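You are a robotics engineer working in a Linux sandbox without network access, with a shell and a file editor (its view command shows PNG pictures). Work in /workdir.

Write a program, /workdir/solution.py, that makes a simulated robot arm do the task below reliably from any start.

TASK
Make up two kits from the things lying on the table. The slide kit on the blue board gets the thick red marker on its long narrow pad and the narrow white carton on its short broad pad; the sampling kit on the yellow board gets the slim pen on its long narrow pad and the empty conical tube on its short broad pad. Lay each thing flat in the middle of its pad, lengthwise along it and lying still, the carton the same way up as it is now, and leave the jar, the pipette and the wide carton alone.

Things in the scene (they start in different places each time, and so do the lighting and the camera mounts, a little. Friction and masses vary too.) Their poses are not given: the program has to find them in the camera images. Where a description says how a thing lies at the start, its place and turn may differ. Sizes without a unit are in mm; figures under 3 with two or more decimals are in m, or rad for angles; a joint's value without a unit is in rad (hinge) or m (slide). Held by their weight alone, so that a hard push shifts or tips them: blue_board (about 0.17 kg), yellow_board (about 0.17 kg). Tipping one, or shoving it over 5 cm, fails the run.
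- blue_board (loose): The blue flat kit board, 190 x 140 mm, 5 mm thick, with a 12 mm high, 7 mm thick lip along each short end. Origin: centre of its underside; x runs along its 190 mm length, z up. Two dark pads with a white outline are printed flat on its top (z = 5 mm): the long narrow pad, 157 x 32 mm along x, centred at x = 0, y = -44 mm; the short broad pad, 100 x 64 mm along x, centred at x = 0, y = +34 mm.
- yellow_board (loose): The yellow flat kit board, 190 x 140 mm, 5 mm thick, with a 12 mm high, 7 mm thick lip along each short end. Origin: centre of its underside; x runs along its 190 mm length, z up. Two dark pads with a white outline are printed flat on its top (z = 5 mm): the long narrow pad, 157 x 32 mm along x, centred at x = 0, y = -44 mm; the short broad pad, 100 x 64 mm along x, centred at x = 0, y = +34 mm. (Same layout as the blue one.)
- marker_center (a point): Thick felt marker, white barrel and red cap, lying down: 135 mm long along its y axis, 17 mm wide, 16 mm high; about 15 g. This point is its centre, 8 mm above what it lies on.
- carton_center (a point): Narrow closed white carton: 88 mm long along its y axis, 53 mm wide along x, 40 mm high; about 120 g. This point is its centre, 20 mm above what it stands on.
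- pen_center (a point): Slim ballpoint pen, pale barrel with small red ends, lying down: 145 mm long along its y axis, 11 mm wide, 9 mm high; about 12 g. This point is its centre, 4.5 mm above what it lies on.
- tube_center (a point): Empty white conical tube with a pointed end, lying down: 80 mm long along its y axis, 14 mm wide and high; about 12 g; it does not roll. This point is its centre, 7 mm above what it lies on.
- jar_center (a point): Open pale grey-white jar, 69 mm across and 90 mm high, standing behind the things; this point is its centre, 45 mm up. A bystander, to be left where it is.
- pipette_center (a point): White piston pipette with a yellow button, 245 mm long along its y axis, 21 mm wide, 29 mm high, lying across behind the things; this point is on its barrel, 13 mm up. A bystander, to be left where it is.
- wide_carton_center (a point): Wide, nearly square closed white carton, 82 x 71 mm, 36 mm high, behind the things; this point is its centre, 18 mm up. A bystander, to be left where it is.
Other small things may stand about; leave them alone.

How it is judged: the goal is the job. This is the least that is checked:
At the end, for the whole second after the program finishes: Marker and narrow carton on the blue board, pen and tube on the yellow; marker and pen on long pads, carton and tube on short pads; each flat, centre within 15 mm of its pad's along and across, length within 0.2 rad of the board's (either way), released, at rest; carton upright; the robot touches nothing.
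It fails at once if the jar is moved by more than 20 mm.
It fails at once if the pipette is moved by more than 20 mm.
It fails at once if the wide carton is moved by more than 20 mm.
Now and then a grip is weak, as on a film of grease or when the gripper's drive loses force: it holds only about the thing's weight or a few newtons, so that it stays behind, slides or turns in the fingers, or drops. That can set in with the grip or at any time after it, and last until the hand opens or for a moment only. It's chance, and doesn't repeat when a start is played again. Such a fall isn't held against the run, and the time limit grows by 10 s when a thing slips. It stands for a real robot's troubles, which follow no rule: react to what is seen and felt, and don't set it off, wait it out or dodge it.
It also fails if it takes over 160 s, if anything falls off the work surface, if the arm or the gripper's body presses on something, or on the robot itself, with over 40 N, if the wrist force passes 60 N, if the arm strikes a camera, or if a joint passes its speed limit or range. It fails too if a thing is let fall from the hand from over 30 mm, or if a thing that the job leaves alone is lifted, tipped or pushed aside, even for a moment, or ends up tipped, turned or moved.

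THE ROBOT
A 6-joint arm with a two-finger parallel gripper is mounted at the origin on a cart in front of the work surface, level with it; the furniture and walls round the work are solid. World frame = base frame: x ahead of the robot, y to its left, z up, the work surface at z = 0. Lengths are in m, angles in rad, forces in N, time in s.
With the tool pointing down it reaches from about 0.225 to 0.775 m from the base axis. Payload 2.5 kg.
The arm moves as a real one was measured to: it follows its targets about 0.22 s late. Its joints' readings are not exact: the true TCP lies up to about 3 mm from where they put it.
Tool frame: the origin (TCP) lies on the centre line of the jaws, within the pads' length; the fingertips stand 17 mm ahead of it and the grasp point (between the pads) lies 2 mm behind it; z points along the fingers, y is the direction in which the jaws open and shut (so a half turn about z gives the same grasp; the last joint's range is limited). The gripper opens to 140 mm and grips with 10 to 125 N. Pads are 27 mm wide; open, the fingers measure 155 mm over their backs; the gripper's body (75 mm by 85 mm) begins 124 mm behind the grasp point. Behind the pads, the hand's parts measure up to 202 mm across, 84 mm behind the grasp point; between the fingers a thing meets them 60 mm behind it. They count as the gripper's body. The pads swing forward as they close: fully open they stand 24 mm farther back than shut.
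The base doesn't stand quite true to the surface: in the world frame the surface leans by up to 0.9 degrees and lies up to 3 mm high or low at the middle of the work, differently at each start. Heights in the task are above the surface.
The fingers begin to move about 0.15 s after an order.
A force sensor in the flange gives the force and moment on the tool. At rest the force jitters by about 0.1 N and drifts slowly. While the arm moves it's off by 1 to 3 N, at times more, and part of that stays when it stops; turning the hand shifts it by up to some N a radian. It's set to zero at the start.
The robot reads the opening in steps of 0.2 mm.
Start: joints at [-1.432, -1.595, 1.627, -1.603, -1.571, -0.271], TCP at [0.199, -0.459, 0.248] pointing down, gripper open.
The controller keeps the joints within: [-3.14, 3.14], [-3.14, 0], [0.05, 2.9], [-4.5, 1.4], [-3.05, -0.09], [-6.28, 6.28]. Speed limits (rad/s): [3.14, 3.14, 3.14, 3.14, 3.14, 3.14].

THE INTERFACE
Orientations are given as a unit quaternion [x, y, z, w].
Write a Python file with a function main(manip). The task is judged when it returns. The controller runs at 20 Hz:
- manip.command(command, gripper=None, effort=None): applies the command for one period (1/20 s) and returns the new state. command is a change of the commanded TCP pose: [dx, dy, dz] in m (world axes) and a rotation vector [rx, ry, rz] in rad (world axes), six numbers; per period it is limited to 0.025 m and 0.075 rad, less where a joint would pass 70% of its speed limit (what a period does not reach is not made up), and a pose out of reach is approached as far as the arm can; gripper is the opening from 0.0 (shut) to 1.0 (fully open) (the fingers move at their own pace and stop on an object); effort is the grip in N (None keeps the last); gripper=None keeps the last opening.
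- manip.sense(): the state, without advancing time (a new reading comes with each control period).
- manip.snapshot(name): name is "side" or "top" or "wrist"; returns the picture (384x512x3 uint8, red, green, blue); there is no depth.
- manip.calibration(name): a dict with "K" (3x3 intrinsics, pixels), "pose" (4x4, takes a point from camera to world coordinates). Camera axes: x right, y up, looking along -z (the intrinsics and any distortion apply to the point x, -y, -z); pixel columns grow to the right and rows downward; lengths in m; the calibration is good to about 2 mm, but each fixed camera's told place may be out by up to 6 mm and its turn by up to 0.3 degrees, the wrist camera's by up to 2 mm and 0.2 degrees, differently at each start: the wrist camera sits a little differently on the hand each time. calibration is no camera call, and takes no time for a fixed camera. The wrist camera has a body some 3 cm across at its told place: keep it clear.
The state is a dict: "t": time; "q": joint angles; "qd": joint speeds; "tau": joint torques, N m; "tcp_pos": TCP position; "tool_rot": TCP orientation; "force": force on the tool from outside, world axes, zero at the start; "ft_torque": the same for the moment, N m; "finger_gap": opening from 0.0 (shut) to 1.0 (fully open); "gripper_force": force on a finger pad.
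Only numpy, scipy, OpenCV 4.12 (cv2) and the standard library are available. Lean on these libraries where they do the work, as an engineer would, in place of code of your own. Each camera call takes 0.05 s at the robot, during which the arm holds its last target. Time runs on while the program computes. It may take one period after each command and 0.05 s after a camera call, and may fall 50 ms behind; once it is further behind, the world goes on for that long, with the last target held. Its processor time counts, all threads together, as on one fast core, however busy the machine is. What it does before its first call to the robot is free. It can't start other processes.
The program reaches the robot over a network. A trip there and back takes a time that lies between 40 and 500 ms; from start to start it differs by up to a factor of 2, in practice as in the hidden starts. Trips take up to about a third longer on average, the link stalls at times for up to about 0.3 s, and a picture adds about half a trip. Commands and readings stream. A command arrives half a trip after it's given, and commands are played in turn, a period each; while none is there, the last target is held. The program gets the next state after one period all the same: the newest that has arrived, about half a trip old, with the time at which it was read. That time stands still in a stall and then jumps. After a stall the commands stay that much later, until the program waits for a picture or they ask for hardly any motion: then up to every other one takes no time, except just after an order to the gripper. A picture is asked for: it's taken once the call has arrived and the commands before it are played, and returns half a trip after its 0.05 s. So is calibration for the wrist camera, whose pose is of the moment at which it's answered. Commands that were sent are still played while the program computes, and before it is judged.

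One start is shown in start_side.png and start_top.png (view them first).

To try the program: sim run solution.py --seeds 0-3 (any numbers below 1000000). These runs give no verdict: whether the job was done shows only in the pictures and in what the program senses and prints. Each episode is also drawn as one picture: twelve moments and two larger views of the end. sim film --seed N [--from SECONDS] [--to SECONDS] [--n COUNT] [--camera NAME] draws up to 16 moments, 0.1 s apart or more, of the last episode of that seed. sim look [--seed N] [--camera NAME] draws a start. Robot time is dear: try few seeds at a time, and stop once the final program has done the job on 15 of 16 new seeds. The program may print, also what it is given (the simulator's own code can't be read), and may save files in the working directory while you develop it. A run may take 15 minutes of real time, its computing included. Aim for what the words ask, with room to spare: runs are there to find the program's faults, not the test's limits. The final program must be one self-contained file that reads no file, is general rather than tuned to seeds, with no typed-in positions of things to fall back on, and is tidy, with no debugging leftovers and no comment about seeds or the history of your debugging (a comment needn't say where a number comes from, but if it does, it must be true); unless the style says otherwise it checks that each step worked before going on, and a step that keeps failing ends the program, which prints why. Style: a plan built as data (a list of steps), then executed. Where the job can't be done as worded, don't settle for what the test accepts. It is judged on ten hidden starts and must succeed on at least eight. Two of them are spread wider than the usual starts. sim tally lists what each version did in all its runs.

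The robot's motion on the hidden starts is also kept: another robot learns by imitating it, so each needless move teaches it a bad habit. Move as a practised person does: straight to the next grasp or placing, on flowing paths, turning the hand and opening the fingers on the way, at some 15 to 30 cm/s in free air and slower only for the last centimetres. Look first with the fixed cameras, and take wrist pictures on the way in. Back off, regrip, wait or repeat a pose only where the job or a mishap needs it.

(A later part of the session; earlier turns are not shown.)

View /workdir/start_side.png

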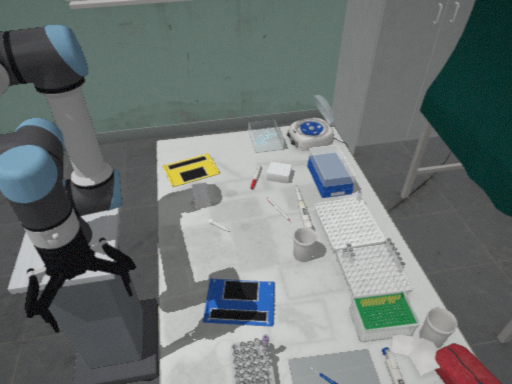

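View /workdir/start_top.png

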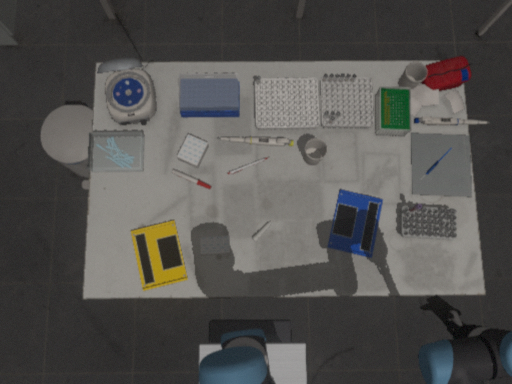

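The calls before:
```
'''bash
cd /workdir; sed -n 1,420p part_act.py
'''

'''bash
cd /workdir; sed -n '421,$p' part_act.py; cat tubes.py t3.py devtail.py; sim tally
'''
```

```text


def close_up(name):
    return "carton close up" if name == "carton" else name


def fit_near(view, name, pose, along, across, turn, flip=False, lead=0.0):
    """The best pose in a view within the given distances of a pose, and its support. Poses well
    away from the given one must lead by `lead`."""
    name = close_up(name)
    length = KINDS[name].size[0]
    shifts = grid(spread(along, 2 * MM), spread(across, 1.25 * MM), [0], spread(turn, 3.5 * MM / length))
    poses = np.c_[to_world(pose, shifts[:, :3]), pose[3] + shifts[:, 3]]
    if flip:
        poses = np.r_[poses, poses + (0, 0, 0, np.pi)]
    poses, scores = best_of([view], name, poses, MM, count=12)
    away = np.minimum(np.linalg.norm(poses[:, :2] - pose[:2], axis=1) / (8 * MM), 1)
    pose = polish([view], name, poses[np.argmax(scores - lead * away ** 2)], 0.5 * MM, knee=CLEAR)[0]
    return pose[0], support([view], KINDS[name].outline, pose)[0]


def redness(view, name, pose):
    """How red the view is at each of a thing's red spots."""
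    return view.sample(view.red * view.open, to_world(pose, grid(RED_SPOTS[name], [0], [KINDS[name].size[2] / 2])))


def recognised(view, name, pose, score):
    """Whether a fit in a wrist view is the thing itself. One of its red spots may be hidden."""
    if name in RED_SPOTS:
        return score > 0.33 and np.sort(redness(view, name, pose))[1] > 0.12
    return score > 0.5


def fit_in_hand(view, name, hold):
    """The jaws centre and straighten what they hold, but it may have slid along or down them."""
    along, down = (6 * MM, 0.028) if name == "carton" else (0.016, 0.001)
    shifts = grid(spread(along, 0.5 * MM), spread(0.5 * MM, 0.5 * MM), -np.arange(0, down, MM), [0])
    scores = support([view], KINDS[close_up(name)].outline, hold + shifts, CLEAR)
    scores -= 4 * np.linalg.norm(shifts, axis=1)
    shift = shifts[scores.argmax()] * (scores.max() > 0.15)
    shift[2] = min(shift[2] + 5 * MM, 0)  # the carton's top looks that much lower than it is
    return hold + shift


def fit_height(view, name, pose):
    """Refit a pose with its height free: the thing's apparent size tells how far off it is."""
    for step in (0.8 * MM, 0.5 * MM):
        pose = polish([view], name, pose, step, 8, SHARP, free_height=True)[0][0]
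    return pose


# ---------------------------------------------------------------- what is known of the scene

KITS = {"marker": ("blue board", "long"), "carton": ("blue board", "short"),
        "pen": ("yellow board", "long"), "tube": ("yellow board", "short")}
BOARDS = ("blue board", "yellow board")


@dataclass(frozen=True)
class Grip:
    width: float  # between the pads when it is held
    tip: float  # least height of the fingertips above what it lies on
    span: float  # how far from its centre it may be gripped


GRIPS = {"marker": Grip(15 * MM, 2.8 * MM, 0.040), "carton": Grip(53 * MM, 10 * MM, 0.020),
         "pen": Grip(9 * MM, 1.5 * MM, 0.048), "tube": Grip(13 * MM, 2.2 * MM, 0.012)}
SLACK = 14 * MM  # between each open finger and the thing, where there is room

# Solid parts of the things that are not plain blocks: (x of centre, length, width, height).
PARTS = {"pipette": [(-0.104, 0.040, 0.008, 0.019), (-0.059, 0.050, 0.015, 0.022),
                     (0.016, 0.100, 0.023, 0.029), (0.094, 0.057, 0.028, 0.029)],
         **dict.fromkeys(BOARDS, [(0, 0.190, 0.140, BOARD_TOP)] + [(x, LIP_WIDTH, 0.140, LIP_TOP) for x in (-0.0915, 0.0915)])}


class Surface:
    """The table as a plane in the arm's frame, from what is specified and heights seen so far."""

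    def __init__(self):
        self.information, self.evidence = np.diag(1 / np.square([2.2 * MM, 0.008, 0.008])), np.zeros(3)

    @staticmethod
    def terms(point):
        return np.array([1, point[0] - 0.55, point[1]])

    def add(self, point, error=0.6 * MM):
        self.information = self.information + np.outer(self.terms(point), self.terms(point)) / error ** 2
        self.evidence = self.evidence + self.terms(point) * point[2] / error ** 2

    def height(self, point):
        return self.terms(point) @ np.linalg.solve(self.information, self.evidence)

    def doubt(self, point):
        return np.sqrt(self.terms(point) @ np.linalg.solve(self.information, self.terms(point)))


def distances(name, pose, points):
    """For each solid part of a thing: its height, and how far the points are from it in plan."""
    local = to_local(pose, points)[:, :2]
    for x, length, width, height in PARTS.get(name, [(0, *KINDS[name].size)]):
        if name == "jar":
            yield height, np.linalg.norm(local, axis=1) - width / 2 - 2 * MM  # only the fixed cameras place it
        else:
            beyond = np.abs(local - (x, 0)) - (length / 2, width / 2)
            yield height, np.linalg.norm(beyond.clip(0), axis=1) + beyond.max(1).clip(None, 0)


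def room(poses, points, above):
    """How far in plan each point is from the nearest part that stands higher than `above`."""
    nearest = np.ones(len(points))
    for name, pose in poses.items():
        for height, distance in distances(name, pose, points):
            nearest = np.where(height > above, np.minimum(nearest, distance), nearest)
    return nearest


def lies_on_board(poses, pose):
    return room({name: poses[name] for name in BOARDS}, pose[None, :3], 0)[0] < 0


def others(poses, *names):
    return {name: pose for name, pose in poses.items() if name not in names}


def pad_pose(poses, name):
    board, pad = KITS[name]
    return np.r_[to_world(poses[board], [0, PADS[pad][2] * MM, BOARD_TOP]), poses[board][3]]


def on_pad(poses, name):
    pad, pose = pad_pose(poses, name), poses[name]
    return np.abs(to_local(pad, pose[:3])[:2]).max() < 8 * MM and abs(half_turn(pose[3] - pad[3])) < 0.1


@dataclass
class Grasp:
    centre: np.ndarray  # of the fingertips, in the thing's frame
    gap: float
    lean: float  # of the hand, towards the thing's left
    clearance: float


def choose_grasp(poses, name):
    """Where to grip and how far to open: centred, upright and roomy, as far as the neighbours allow.
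    Next to the jar the knuckles are kept off it by leaning, or by holding the carton higher up."""
    grip, pose = GRIPS[name], poses[name]
    near = {other: p for other, p in others(poses, name).items() if np.linalg.norm(p[:2] - pose[:2]) < 0.26}
    leans, lifts = [0], [0]
    if "jar" in near and np.linalg.norm(near["jar"][:2] - pose[:2]) < 0.13:
        leans, lifts = ([0], [0, 0.018]) if name == "carton" else (spread(0.16, 0.08), [0])
    slacks = np.array([1, 2, 3.5, 6, 9, SLACK / MM]) * MM
    along, left, right, lean, lift = grid(spread(grip.span, 4 * MM), slacks, slacks, leans, lifts).T
    gap, across = grip.width + left + right, (left - right) / 2
    floor = grip.tip + BOARD_TOP * lies_on_board(poses, pose)

    clearance, square = np.ones(len(gap)), grid(spread(1, 0.5), spread(1, 0.25), [0])
    for half_length, beyond_pad, bottom, middle in ((FINGER_WIDE / 2, FINGER_THICK, -MM, 0.01), (0.019, 0.034, 0.064, 0.075)):
        centres = np.c_[along, across + middle * lean, 0 * gap]
        halves = np.c_[np.full(len(gap), half_length), gap / 2 + beyond_pad, 0 * gap]
        points = to_world(pose, (centres[:, None] + square * halves[:, None]).reshape(-1, 3))
        above = np.repeat(floor + lift + bottom, len(square))
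        clearance = np.minimum(clearance, room(near, points, above).reshape(len(gap), -1).min(1))

    rise = (gap / 2 + FINGER_THICK) * np.abs(lean)  # keeps the lower fingertip off the table
    merit = (np.minimum(np.minimum(clearance, 1.5 * np.minimum(left, right)), 7 * MM)
             - 0.05 * np.abs(along) + 0.03 * (left + right) - 0.04 * np.abs(left - right)
             - 0.006 * np.abs(lean) - 0.08 * lift - (rise > grip.width / 2 - grip.tip - 1.2 * MM))
    k = merit.argmax()
    return Grasp(np.array([along[k], across[k], lift[k] + rise[k]]), gap[k], lean[k], clearance[k])


def way_out(poses, name, grasp):
    """The slide along the table that frees a thing from under the pipette; zero if it lies free.

    The pipette may rest on the thing. Friction across the pipette would swing it round, so the
    thing goes out along the pipette and past its tip, as far as its neighbours allow."""
    pose, pipette = poses[name], {"pipette": poses["pipette"]}
    length, width, _ = KINDS[name].size
    body = to_world(pose, grid(spread(length / 2, 2 * MM), (-width / 2, 0, width / 2), [0]))
    if room(pipette, body, 0).min() > 0.5 * MM:
        return np.zeros(3)
    fingers = to_world(pose, grasp.centre * (1, 0, 0) + grid((-0.014, 0, 0.014), (-0.013, 0.013), [0]))
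    towards, across = grid(np.arange(0, 0.11, 3 * MM), spread(0.045, 3 * MM)).T
    slides = to_world(np.r_[0, 0, 0, poses["pipette"][3]], np.c_[-towards, across, 0 * across])
    points = (slides[:, None] + np.r_[body[::2], fingers]).reshape(-1, 3)
    free, rest = (room(things, points, 0).reshape(len(slides), -1).min(1)
                  for things in (pipette, others(poses, name, "pipette")))
    cost = np.abs(across) + 0.15 * towards + (free < 6 * MM) + 20 * np.maximum(4 * MM - rest, 0)
    return slides[cost.argmin()]


# ---------------------------------------------------------------- the arm

PERIOD, SPEED, ACCELERATION = 0.05, 0.28, 0.7
TURN_ARM = 0.22  # m of path that a radian of turning counts for
EFFORT = 15.0
BUMP_FORCE = np.array([25.0, 25.0, 8.0])  # the level parts of the reading drift as the hand turns


class Bump(Failure):
    """The hand met something."""


class Slip(Failure):
    """The thing is no longer between the fingers."""


def raised(pose, height):
    return pose + (0, 0, height, 0, 0)


def trajectory(waypoints, end_speed=SPEED):
    """A pose per period through the waypoints: corners rounded, and slow towards the end if asked."""
    scale, step = np.array([1, 1, 1, TURN_ARM, TURN_ARM]), 0.5 * MM
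    points = np.array(waypoints) * scale
    run = np.r_[0, np.cumsum(np.linalg.norm(np.diff(points, axis=0), axis=1) + 1e-9)]
    n = max(int(run[-1] / step), 4)
    path = np.stack([np.interp(np.linspace(0, run[-1], n), run, axis) for axis in points.T], 1)
    padded = np.pad(path, ((n - 1, n - 1), (0, 0)), "reflect", reflect_type="odd")
    path = gaussian_filter1d(padded, min(0.013 / step, n / 8), axis=0)[n - 1:2 * n - 1]
    legs = np.linalg.norm(np.diff(path, axis=0), axis=1) + 1e-12
    run = np.r_[0, np.cumsum(legs)]
    bend = np.linalg.norm(np.diff(np.diff(path, axis=0) / legs[:, None], axis=0), axis=1) / legs[1:]
    limit = np.r_[0, np.minimum(np.sqrt(1.5 * ACCELERATION / (bend + 1e-6)), SPEED), 0]
    limit = np.minimum(limit, end_speed + 4 * (run[-1] - run))
    gain = 2 * ACCELERATION * run
    speed = np.sqrt(np.minimum(np.minimum.accumulate(limit ** 2 - gain) + gain,
                               np.minimum.accumulate((limit ** 2 + gain)[::-1])[::-1] - gain).clip(0))
    times = np.r_[0, np.cumsum(2 * legs / (speed[1:] + speed[:-1] + 1e-9))]
    ticks = np.linspace(0, times[-1], int(np.ceil(times[-1] / PERIOD)) + 1)[1:]
    return np.stack([np.interp(ticks, times, axis) for axis in path.T], 1) / scale


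class Arm:
    """Moves the hand and takes its pictures. Its pose is the TCP's, with the hand's lean added."""

    def __init__(self, manip):
        self.manip, self.state = manip, manip.sense()
        frame = self.frame()
        self.target = np.r_[frame[:3, 3], np.arctan2(frame[1, 0], frame[0, 0]), 0]
        self.home = self.target.copy()
        self.opening, self.holding = FULL_GAP, None
        self.forces = collections.deque([self.state["force"]], 15)
        told = manip.calibration("wrist")
        self.mount = Camera(told["K"], np.linalg.inv(frame) @ told["pose"])

    def frame(self):
        frame = np.eye(4)
        frame[:3, :3] = Rotation.from_quat(self.state["tool_rot"]).as_matrix() @ np.diag([1, -1, -1])
        frame[:3, 3] = self.state["tcp_pos"]
        return frame

    @property
    def gap(self):
        return self.state["finger_gap"] * FULL_GAP

    def calibrate_camera(self):
        """Correct the wrist camera's told place by where it sees the open fingertips."""
        view = View(self.manip.snapshot("wrist"), self.mount)
        shifts = grid(spread(3 * MM, 0.5 * MM), spread(3 * MM, 0.5 * MM), spread(2 * MM, MM), [0])
        seen = fit_height(view, "fingers", best_of([view], "fingers", shifts, 0.4 * MM, count=4)[0][0])
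        if np.linalg.norm(seen[:3]) < 4.5 * MM:
            self.mount.pose[:3, 3] -= seen[:3]

    def step(self, pose=None):
        """Command one period."""
        pose = self.target if pose is None else pose
        old, new = (Rotation.from_euler("ZX", [p[3], -p[4]]) for p in (self.target, pose))
        change = np.r_[pose[:3] - self.target[:3], (new * old.inv()).as_rotvec()]
        self.target = np.array(pose)
        self.state = self.manip.command(change, gripper=self.opening / FULL_GAP, effort=EFFORT)
        self.forces.append(self.state["force"])
        if self.holding and self.gap < 2 * MM + 0.2 * GRIPS[self.holding].width:
            name, self.holding = self.holding, None
            raise Slip(f"the {name} slipped out of the fingers")

    def move(self, waypoints, end_speed=SPEED, settle=None, sink=0.0):
        """Follow a path, and if asked go on until the arm is within `settle` (x, y, z) of its end,
        sinking meanwhile. On meeting anything, fall back at once to where that was felt."""
        rest = np.median(self.forces, axis=0)

        def feel():
            if np.any(np.abs(self.state["force"] - rest) > BUMP_FORCE):
                back = np.r_[self.state["tcp_pos"] + np.array([0, 0, MM]), self.target[3:]]
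                for pose in np.linspace(self.target, back, 2 + int(np.linalg.norm(back - self.target) / 0.02))[1:]:
                    self.step(pose)
                raise Bump("the hand met something on its way")

        poses = trajectory([self.target, *waypoints], end_speed)
        if sink:
            poses = np.r_[poses, [poses[-1]] * 6]
            ramp = np.linspace(0, 1, min(len(poses), 12))
            poses[-len(ramp):, 2] -= sink * ramp ** 1.5
        for pose in poses:
            self.step(pose)
            feel()
        if settle is not None:
            for _ in range(40):
                if np.all(np.abs(self.state["tcp_pos"] - self.target[:3]) < settle):
                    return
                self.step()
                feel()
            self.target[:3] = self.state["tcp_pos"]
            raise Failure("the arm does not get to where it is sent")

    def descend(self, goal):
        """Get over the goal first, then go straight down, gently at the end."""
        self.move([raised(goal, 0.9 * (self.target[2] - goal[2])), goal], end_speed=0.015, settle=1.2 * MM)

    def set_fingers(self, gap):
        """Open or shut the fingers and wait until they get there or stop on something."""
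        self.opening, gaps = gap, [self.gap]
        for _ in range(30):
            self.step()
            gaps.append(self.gap)
            gripping = self.state["gripper_force"] > 0.3 * EFFORT and abs(gaps[-1] - gaps[-2]) < 0.5 * MM
            stopped = len(gaps) > 12 and np.ptp(gaps[-8:]) < 0.5 * MM
            if abs(self.gap - gap) < 1.5 * MM or stopped or (gripping and gap < self.gap):
                return

    def look(self):
        """A wrist view, blind to the hand itself, and the same view in the frame of the hand."""
        before = self.frame()
        picture = self.manip.snapshot("wrist")
        self.state = self.manip.sense()
        frame = self.frame()
        frame[:3, 3] += 0.35 * (before - frame)[:3, 3]  # the picture is taken between the two readings
        in_hand = View(picture, self.mount)
        in_hand = in_hand.masked(1 - cv2.dilate(in_hand.covered(hand_solids(self.gap)), np.ones((5, 5))))
        in_world = copy.copy(in_hand)
        in_world.camera = Camera(self.mount.intrinsics, frame @ self.mount.pose)
        return in_world, in_hand

    def nearest_yaw(self, yaw):
        """The heading along this line that the hand turns to soonest, keeping the wrist unwound."""
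        yaw = self.target[3] + half_turn(yaw - self.target[3])
        return yaw - np.pi * np.sign(yaw) if abs(yaw) > 4.5 else yaw


# ---------------------------------------------------------------- the job

HEADROOM = 0.028  # of the fingertips, or of what they carry, above things passed over
SINK = 0.018  # how far the hand goes on down while a wrist picture is taken


class Lost(Failure):
    """The thing is not where it was looked for."""


class Job:
    def __init__(self, manip):
        self.manip, self.arm, self.surface = manip, Arm(manip), Surface()
        self.cameras = {}
        for name in ("top", "side"):
            told = manip.calibration(name)
            self.cameras[name] = Camera(told["K"], told["pose"])
        self.arm.calibrate_camera()
        top, side = self.fixed_view("top"), self.fixed_view("side")
        self.poses = survey(top, side)
        self.cameras["side"] = side.camera
        self.aligned = False  # whether the survey has been brought into the arm's frame
        self.measured = set()  # what has given a height of the table
        self.strayed = set()  # things whose place is known only roughly
        self.ruled_out = {name: [] for name in KITS}  # places where a thing was looked for in vain
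        self.deeper = dict.fromkeys(KITS, 0.0)  # how much lower to grip after closing on nothing
        self.hold = None  # pose of the carried thing in the frame of the hand
        self.slide = np.zeros(3)  # what frees it from under the pipette before it is lifted
        self.last_views = None

    def fixed_view(self, name):
        return View(self.manip.snapshot(name), self.cameras[name])

    def rest_height(self, pose):
        return self.surface.height(pose) + BOARD_TOP * lies_on_board(self.poses, pose)

    def resting(self, name):
        """The thing's pose at the best known height."""
        pose = self.poses[name].copy()
        pose[2] = self.rest_height(pose) if name in KITS else self.surface.height(pose)
        return pose

    def travel(self, goal, lowest, gap, still=False):
        """Go in one arc, over all that is in the way, to above `goal` [x, y, yaw], ending with the
        fingertips or the carried thing at least `lowest` above the table. Unless the hand is to be
        still there, it is on its way down when this returns."""
        arm, held = self.arm, self.arm.holding
        start = arm.target
        below = -self.hold[2] if held else tip_drop(0)
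        radius = max(gap, arm.gap) / 2 + 0.025
        if held:
            radius = max(radius, KINDS[held].size[0] / 2 + abs(self.hold[0]) + 0.015)
        line = np.linspace(start, [goal[0], goal[1], 0, goal[2], 0], 41)
        tops = np.zeros(len(line))
        for name, pose in others(self.poses, held).items():
            for height, distance in distances(name, pose, line[:, :3]):
                tops = np.maximum(tops, height * (distance < radius))
                tops = np.maximum(tops, (height - 0.06) * (distance < max(gap, arm.gap) / 2 + 0.06))  # knuckles
        floor = maximum_filter(tops, 3) + HEADROOM
        floor[-1] = max(floor[-1], lowest + SINK * (not still))
        floor += below + np.array([self.surface.height(point) + self.surface.doubt(point) for point in line])
        floor[0] = max(floor[0], start[2])
        shares = np.linspace(0, 1, len(line))
        rim = np.r_[np.c_[shares, floor], [[0, -1], [1, -1]]]
        hull = np.sort([k for k in ConvexHull(rim).vertices if k < len(line)])
        arch = min(0.02, 0.08 * np.linalg.norm(line[-1, :2] - line[0, :2])) * np.sin(np.pi * shares)
        line[:, 2] = np.interp(shares, shares[hull], floor[hull]) + arch
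        arm.opening = gap
        if still:
            arm.move(line, settle=3 * MM)
        else:
            arm.move(line, settle=(6 * MM, 6 * MM, 0.04), sink=SINK)

    def note_height(self, view, name):
        """Refit a board or the pen with its height free, and learn the table's height from it."""
        pose = fit_height(view, name, self.poses[name])
        if abs(pose[2] - self.surface.height(pose)) < 2 * MM + 3.5 * self.surface.doubt(pose):
            self.poses[name] = pose
            self.surface.add(pose[:3])
            self.measured.add(name)
```

```text
    def align(self, shift):
        """Move the survey and the fixed cameras by the error that the wrist camera found in them."""
        for pose in self.poses.values():
            pose[:2] += shift
        for camera in self.cameras.values():
            camera.pose[:2, 3] += shift
        self.aligned = True

    def locate(self, view, name):
        """Find a thing and its close neighbours in a wrist view."""
        if not self.aligned:
            pose, score = fit_near(view, name, self.resting(name), 0.02, 0.02, 0.1, flip=name == "pen")
            if recognised(view, name, pose, score):
                landmark = (np.mean(RED_SPOTS.get(name, 0)), 0, 0)  # the survey may have the pen back to front
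                self.align((to_world(pose, landmark) - to_world(self.poses[name], landmark))[:2])
        spine = to_world(self.poses[name], grid(spread(0.04, 0.01), [0], [0]))
        for other in others(self.poses, name, "jar"):
            if room({other: self.poses[other]}, spine, 0).min() < GRIPS[name].width / 2 + 0.035:
                pose, score = fit_near(view, other, self.resting(other), 6 * MM, 5 * MM, 0.03)
                if score > 0.3:
                    self.poses[other] = pose
        view, pose, score = view.without(others(self.poses, name, *BOARDS), MM), self.poses[name], 0
        if name not in self.strayed:
            reach = 0.02 if name == "tube" else 0.012
            pose, score = fit_near(view, name, self.resting(name), reach, reach, 10 * reach, flip=name != "carton")
        if not recognised(view, name, pose, score):
            area = self.poses[name][:2] + np.array([[-0.15], [0.15]])
            try:
                pose = search([view], name, area, self.rest_height(self.poses[name]))[0][0]
            except Failure as failure:
                raise Lost(str(failure)) from None
            pose[2] = self.rest_height(pose)
            pose, score = fit_near(view, name, pose, 8 * MM, 5 * MM, 0.08, flip=name != "carton")
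        if not recognised(view, name, pose, score):
            raise Lost(f"the {name} is not under the wrist camera")
        self.poses[name] = pose
        self.strayed.discard(name)

    def approach(self, name):
        """Come over a thing with the fingers opened for it, and get its exact pose. True if it
        turns out to lie on its pad already."""
        for _ in range(3):
            pose, strayed = self.poses[name], name in self.strayed
            goal = np.r_[pose[:2], self.arm.nearest_yaw(pose[3])]
            gauge = name == "pen" and name not in self.measured
            if strayed:
                self.travel(goal, 0.12, FULL_GAP)
            else:
                self.travel(goal, 0.035, GRIPS[name].width + 2 * SLACK, still=gauge)
            view, _ = self.arm.look()
            self.locate(view, name)
            pose = self.poses[name]
            if not strayed and np.linalg.norm(pose[:2] - goal[:2]) < 0.03 and abs(half_turn(pose[3] - goal[2])) < 0.3:
                if gauge and redness(view, name, pose).min() > 0.12:
                    self.note_height(view, name)
                return on_pad(self.poses, name)
        raise Lost(f"the {name} is seen in a different place each time")

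    def pick(self, name):
        arm, grip = self.arm, GRIPS[name]
        pose, grasp = self.resting(name), choose_grasp(self.poses, name)
        if grasp.clearance < -MM:
            raise Failure(f"there is no room for the fingers beside the {name}")
        tip = grip.tip + max(self.surface.doubt(pose) - self.deeper[name], 0)
        yaw, drop = arm.nearest_yaw(pose[3]), tip_drop(grip.width)
        goal = np.r_[to_world(pose, grasp.centre + (0, drop * grasp.lean, tip + drop)),
                     yaw, grasp.lean * np.cos(yaw - pose[3])]
        arm.opening = grasp.gap
        arm.descend(goal)
        arm.set_fingers(0.0)
        if abs(arm.gap - grip.width) > 4 * MM:
            self.deeper[name] += 1.5 * MM
            gap = arm.gap
            arm.set_fingers(grasp.gap)
            raise Failure(f"the fingers closed to {gap / MM:.0f} mm, not on the {name}")
        arm.holding = name
        self.slide = way_out(self.poses, name, grasp)
        along, _, down = to_local(goal, pose[:3])
        self.hold = np.array([along, 0, down, np.pi * round((pose[3] - goal[3]) / np.pi)])

    def hand_pose_for(self, name):
        """The hand's pose that puts the carried thing in the middle of its pad."""
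        pad = pad_pose(self.poses, name)
        yaw = self.arm.nearest_yaw(pad[3] - self.hold[3])
        return np.r_[pad[:3] - to_world([0, 0, 0, yaw], self.hold[:3]), yaw, 0]

    def carry(self, name):
        """Bring the thing over its pad; look at the board, and at how the thing sits in the fingers."""
        arm, board = self.arm, KITS[name][0]
        if self.slide.any():
            slide, self.slide = self.slide, np.zeros(3)
            slide[2] = self.surface.height(arm.target[:3] + slide) - self.surface.height(arm.target)
            arm.move([arm.target + np.r_[slide, 0, 0]], end_speed=0.02, settle=3 * MM)
        gauge = board not in self.measured
        self.travel(self.hand_pose_for(name)[[0, 1, 3]], 0.04 if gauge else 0.027, 0.0, still=gauge)
        view, in_hand = arm.look()

        self.hold = fit_in_hand(in_hand, name, self.hold)
        carried = np.r_[to_world(arm.target, self.hold[:3]), arm.target[3] + self.hold[3]]
        view = view.without({name: carried}, 2 * MM)
        pose, score = fit_near(view, board, self.resting(board), 0.01, 0.01, 0.03)
        if score > 0.2:
            self.poses[board] = pose
            if gauge:
                self.note_height(view, board)

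    def place(self, name):
        """Lower the thing on to its pad, or until it is felt to land, and let go."""
        arm = self.arm
        goal = self.hand_pose_for(name)
        goal[2] = max(goal[2] + 0.5 * MM, pad_pose(self.poses, name)[2] + tip_drop(arm.gap) + 2 * MM)
        try:
            arm.descend(goal)
        except Bump:
            pass
        arm.holding = None
        self.poses[name] = np.r_[to_world(arm.target, self.hold[:3]), arm.target[3] + self.hold[3]]
        arm.set_fingers(GRIPS[name].width + 0.014)

    def inspect(self, name):
        """Start upwards, and see on the way that the thing lies as it should."""
        self.arm.move([raised(self.arm.target, 0.03)])
        view, _ = self.arm.look()
        pose, score = fit_near(view, name, self.resting(name), 0.012, 0.01, 0.12, lead=0.1)
        if score < 0.25:
            self.strayed.add(name)
            raise Failure(f"the {name} is not seen on its pad")
        self.poses[name] = pose
        if not on_pad(self.poses, name):
            raise Failure(f"the {name} lies off the middle of its pad")

    def seek(self, name):
        """Get the arm out of the way and look for a lost thing with the fixed cameras."""
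        self.ruled_out[name].append(self.poses[name])
        home = self.arm.home
        self.travel(np.r_[home[:2], self.arm.target[3]], home[2], self.arm.opening, still=True)
        top, side = self.fixed_view("top"), self.fixed_view("side")
        for pose in self.ruled_out[name]:
            top, side = top.without({name: pose}), side.without({name: pose})
        self.poses[name] = find_thing(name, top, side, others(self.poses, name, *(BOARDS if name != "tube" else ())))
        self.strayed.discard(name)

    def leave(self, _):
        """Rise clear of the work and take the last pictures."""
        self.arm.move([raised(self.arm.target, 0.07)], settle=0.01)
        self.last_views = self.arm.look()[0], self.fixed_view("top")

    def review(self, name):
        """See that a thing still lies on its pad: by the wrist camera if it is near, else from above."""
        board = KITS[name][0]
        near = np.linalg.norm(self.poses[board][:2] - self.arm.target[:2]) < 0.1
        view = self.last_views[0 if near else 1]
        seen = {board: fit_near(view, board, self.resting(board), 0.01, 0.01, 0.03)[0]}
        seen[name], score = fit_near(view, name, self.resting(name), 0.014, 0.012, 0.12, lead=0.15)
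        if score < 0.25 or not on_pad(seen, name):
            raise Failure(f"the {name} no longer lies on its pad")

    def recover(self, name, failure):
        """Make things safe after a failed step, and return the steps that make up for it."""
        arm = self.arm
        if isinstance(failure, Slip):
            here = np.r_[arm.state["tcp_pos"], arm.target[3]]
            fell = np.r_[to_world(here, self.hold[:3]), here[3] + self.hold[3]]
            if np.linalg.norm(fell[:2] - self.poses[name][:2]) > 0.015:
                self.poses[name] = fell
                self.strayed.add(name)
        if arm.holding:
            return steps_for(name)[2:]
        return [Step("seek", name)] * isinstance(failure, Lost) + steps_for(name)


# ---------------------------------------------------------------- the plan

ATTEMPTS = 5


@dataclass(frozen=True)
class Step:
    action: str  # a method of Job
    thing: str = None


def steps_for(name):
    return [Step(action, name) for action in ("approach", "pick", "carry", "place", "inspect")]


CLOSING = [Step("leave")] + [Step("review", name) for name in KITS]


def make_plan(poses, start):
    """The steps, in the order with the shortest way and the most room for the fingers.

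    The carton needs no exact height and the pen shows its own, so they go first. Placing them
    measures the table at both boards, which the marker and the tube then rely on."""
    def cost(order):
        scene, here, total = dict(poses), start, 0.0
        for name in order:
            total += np.linalg.norm(scene[name][:2] - here[:2])
            grasp = choose_grasp(scene, name)
            total += 200 * max(0, 4 * MM - grasp.clearance)
            total += 50 * abs(way_out(scene, name, grasp) @ heading(scene["pipette"][3] + np.pi / 2))
            here = scene[name] = pad_pose(scene, name)
        return total

    orders = [a + b for a in itertools.permutations(("carton", "pen")) for b in itertools.permutations(("marker", "tube"))]
    return [step for name in min(orders, key=cost) for step in steps_for(name)] + CLOSING


def execute(job, plan):
    """Do the steps in turn. After a failed one, that thing's steps are planned anew."""
    failures = collections.Counter()
    while plan:
        step = plan.pop(0)
        rest = [s for s in plan if s.thing != step.thing and s not in CLOSING] + CLOSING
        try:
            if getattr(job, step.action)(step.thing):
                plan = rest
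        except Failure as failure:
            print(f"{step.action}: {failure}")
            failures[step.thing] += 1
            if step.thing is None or failures[step.thing] == ATTEMPTS:
                raise
            plan = job.recover(step.thing, failure) + rest


def main(manip):
    try:
        job = Job(manip)
        execute(job, make_plan(job.poses, job.arm.target))
        print("Both kits are made up.")
    except Failure as failure:
        print(f"Stopped: {failure}.")
import pickle,glob,numpy as np,solution as S,cv2
def view(r,k,cam):
    p=r['pics'][k];v=S.View(p['im'],S.Camera(r['wrist']['K'],r['mount']));v=v.masked(1 - cv2.dilate(v.covered(S.hand_solids(p['b']['finger_gap']*.14)), np.ones((5, 5))));v.camera=S.Camera(r['wrist']['K'],cam);return v
def cases(name='tube'):
    out=[]
    for f in sorted(glob.glob('data/run*')):
        r=pickle.load(open(f,'rb'))
        Fs={x['pic']:x for x in r['fits'] if x['name']==name and abs(x['cam'][0,3])>.1 and x['cam'][2,3]<.6 and r['pics'][x['pic']]['n']=='wrist'}
        for k,F in Fs.items():
            pose=F['pose']
            if name=='tube' and f[8:11]=='015' and k in(12,14): pose=Fs[13]['pose']
            P=r['pics'][min(k+1,len(r['pics'])-1)].get('poses') or r['poses']
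            out.append((f[8:11],k,view(r,k,F['cam']),pose,P))
    return out
if __name__=='__main__':
    ims=[]
    for f,k,v,p,P in cases():
        if S.lies_on_board(P,p) and len(ims)%5: continue
        im=v.rectified(v.rgb[...,::-1].copy(),p+[0,0,.007,0],.00025,460)[150:310].astype(np.uint8).copy()
        for y in (80-26,80+26): cv2.line(im,(0,y),(30,y),(0,0,255))
        for x in (70,390): cv2.line(im,(x,0),(x,20),(0,0,255))
        ims.append(cv2.putText(im,f'{f} {k}',(100,15),0,.5,(255,0,0)))
    while len(ims)%4: ims.append(ims[0]*0)
    cv2.imwrite('/tmp/a.png',np.vstack([np.hstack(ims[i:i+4]) for i in range(0,len(ims),4)]))
import pickle,glob,numpy as np,solution as S,cv2,time
from multiprocessing import Pool
from collections import defaultdict
def one(f):
    r=pickle.load(open(f,'rb'));out=[]
    for F in {x['pic']:x for x in r['fits'] if abs(x['cam'][0,3])>.1 and x['name'] in S.KITS and x['cam'][2,3]<.6}.values():
        k=F['pic'];p=r['pics'][k]
        if p['n']!='wrist' or not p.get('poses') or k+1>=len(r['pics']): continue
        P=r['pics'][k+1]['poses'];n=F['name']
        v=S.View(p['im'],S.Camera(r['wrist']['K'],r['mount']));v=v.masked(1 - cv2.dilate(v.covered(S.hand_solids(p['b']['finger_gap']*.14)), np.ones((5, 5))));v.camera=S.Camera(r['wrist']['K'],F['cam'])
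        P=dict(P);P[n]=F['pose'];z=F['pose'][2]
        def find(w,m):
            try: q=S.search_wrist(w,m,F['pose'][:2]+np.array([[-.12],[.15]]),z,P) if hasattr(S,'search_wrist') else S.fit_near(w,m,S.search([w],m,F['pose'][:2]+np.array([[-.12],[.15]]),z)[0][0],.008,.005,.08,m!='carton')
            except S.Failure: return None,0
            return q
        t=time.process_time();w=v.without(S.others(P,n,*S.BOARDS),.001);q,sc=find(w,n)
        ok=q is not None and np.linalg.norm(q[:2]-F['pose'][:2])<.006
        out.append(('true',n,ok and bool(S.recognised(w,n,q,sc)),round(float(sc),2),f[8:11],k,round(time.process_time()-t,2)))
        w=v.without(S.others(P,*S.BOARDS),.004)
        for m in S.KITS:
            q,sc=find(w,m)
            out.append(('false',m,q is not None and bool(S.recognised(w,m,q,sc)),round(float(sc),2),f[8:11],k))
    return out
R=sum(Pool(4).map(one,sorted(glob.glob('data/run*'))),[])
for n in S.KITS:
    T=[x for x in R if x[:2]==('true',n)];Fa=[x for x in R if x[:2]==('false',n)]
    print(n,'true',len(T),'min',min(x[3] for x in T),'missed',[x[3:6] for x in T if not x[2]],'time',np.mean([x[6] for x in T]).round(2));print('   false',len(Fa),sum(x[2] for x in Fa),sorted([x[3:] for x in Fa if x[2]])[::-1][:14])


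# ---- development logging
import pickle as _pk, os as _os, time as _tm
_main = main
def main(manip):
    np.set_printoptions(precision=1, suppress=True, linewidth=200)
    rec = dict(pics=[], states=[], fits=[], events=[])
    class M:
        def command(s, c, gripper=None, effort=None):
            st = manip.command(c, gripper=gripper, effort=effort); rec['states'].append((np.array(c), gripper, st)); return st
        def sense(s): return manip.sense()
        def calibration(s, n):
            c = manip.calibration(n); rec[n] = c; return c
        def snapshot(s, n):
            a = manip.sense(); im = manip.snapshot(n); rec['pics'].append(dict(n=n, im=im, a=a, b=manip.sense(), poses={k: v.copy() for k, v in rec['job'].poses.items()} if 'job' in rec else None)); return im
    g = globals(); T = lambda: manip.sense()['t']
    fn, fh = fit_near, fit_height
    def fit_near2(view, name, pose, *a, **k):
        p, sc = fn(view, name, pose, *a, **k)
        rec['fits'].append(dict(pic=len(rec['pics']) - 1, cam=view.camera.pose.copy(), name=name, prior=np.array(pose), pose=p.copy(), score=sc))
        d = np.r_[to_local(pose, p[:3]), half_turn(p[3] - pose[3])] * 1000
        rec['events'].append(f"   fit {name} d={d} z={p[2]*1000:.1f} s={sc:.2f}"); return p, sc
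    def fit_height2(view, name, pose):
        p = fh(view, name, pose); rec['events'].append(f"   height {name} {p * 1000}"); return p
    fi = fit_in_hand
    def fi2(view, name, hold):
        p = fi(view, name, hold); sc = support([view], KINDS[name].outline, p[None])[0]
        rec['fits'].append(dict(pic=len(rec['pics']) - 1, cam=view.camera.pose.copy(), name=name, prior=np.array(hold), pose=p.copy(), score=sc, hand=True))
        rec['events'].append(f"   hand {name} {(p - hold)[:3] * 1000} s={sc:.2f}"); return p
    g['fit_in_hand'] = fi2
    g['fit_near'], g['fit_height'] = fit_near2, fit_height2
    def wrap(act):
        f = getattr(Job, act)
        def w(self, n):
            t = T(); rec['job'] = self
            try: return f(self, n)
            finally:
                a = self.arm; ex = ''
                if act == 'pick': ex = f"gap={a.gap*1000:.1f} tip={(a.target[2]-tip_drop(a.gap)-self.surface.height(a.target))*1000:.1f} doubt={self.surface.doubt(a.target)*1000:.1f} at={a.target*1000} Fz={a.state['force'][2]:.1f}"
                if act == 'inspect': ex = f"OFF={to_local(pad_pose(self.poses, n), self.poses[n][:3])*1000} {half_turn(self.poses[n][3]-pad_pose(self.poses, n)[3]):.3f}"
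                rec['events'].append(f"{act} {n} {t:.1f}-{T():.1f} {ex}")
        setattr(Job, act, w)
    for act in ('approach', 'pick', 'carry', 'place', 'inspect', 'seek'): wrap(act)
    try: _main(M())
    finally:
        job = rec.pop('job', None)
        if job:
            tops = [View(p['im'], Camera(rec['top']['K'], rec['top']['pose'])) for p in rec['pics'] if p['n'] == 'top']
            out = []
            for n in ('pipette', 'wide carton', 'jar', 'blue board', 'yellow board'):
                a, sa = fn(tops[0], n, job.poses[n] * [1, 1, 0, 1], .012, .012, .03); b, sb = fn(tops[-1], n, a, .004, .004, .03)
                out.append(f"{n} {np.linalg.norm(a[:2]-b[:2])*1000:.1f}mm {abs(a[3]-b[3])*(n!='jar'):.3f} ({sa:.2f}/{sb:.2f})")
            rec['events'].append('moved: ' + '; '.join(out))
        if job: rec['poses'] = job.poses; rec['mount'] = job.arm.mount.pose
        k = len([f for f in _os.listdir('data') if f.startswith('run')])
        k = f"{k:03d}_{int(rec['top']['pose'][0][3]*1e5)%1000}"
        for e in rec['events']:
            if VERBOSE or not e.startswith(('   fit', 'carry', 'place', 'approach', '   height f')): print(e)
        print('saved', k)
        _pk.dump(rec, open(f'data/run{k}.pkl', 'wb'))
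version 1, probe.py: 1 runs, on seeds 5; peak wrist force 1 N, highest fall 0 mm, largest shift of a thing to be left alone 0 mm
version 2, probe.py: 1 runs, on seeds 5; peak wrist force 61 N, highest fall 0 mm, largest shift of a thing to be left alone 0 mm
version 3, dev.py: 1 runs, on seeds 5; peak wrist force 3 N, highest fall 1 mm, largest shift of a thing to be left alone 0 mm
version 4, dev.py: 3 runs, on seeds 1-3; peak wrist force 5 N, highest fall 9 mm, largest shift of a thing to be left alone 56 mm
version 5, dev.py: 2 runs, on seeds 1,61; peak wrist force 8 N, highest fall 1 mm, largest shift of a thing to be left alone 1 mm
version 6, dev.py: 6 runs, on seeds 20,24,32,90,123,151; peak wrist force 7 N, highest fall 3 mm, largest shift of a thing to be left alone 0 mm
version 7, dev.py: 4 runs, on seeds 32,65,111,129; peak wrist force 4 N, highest fall 1 mm, largest shift of a thing to be left alone 0 mm
The program as it stands hasn't run.
```

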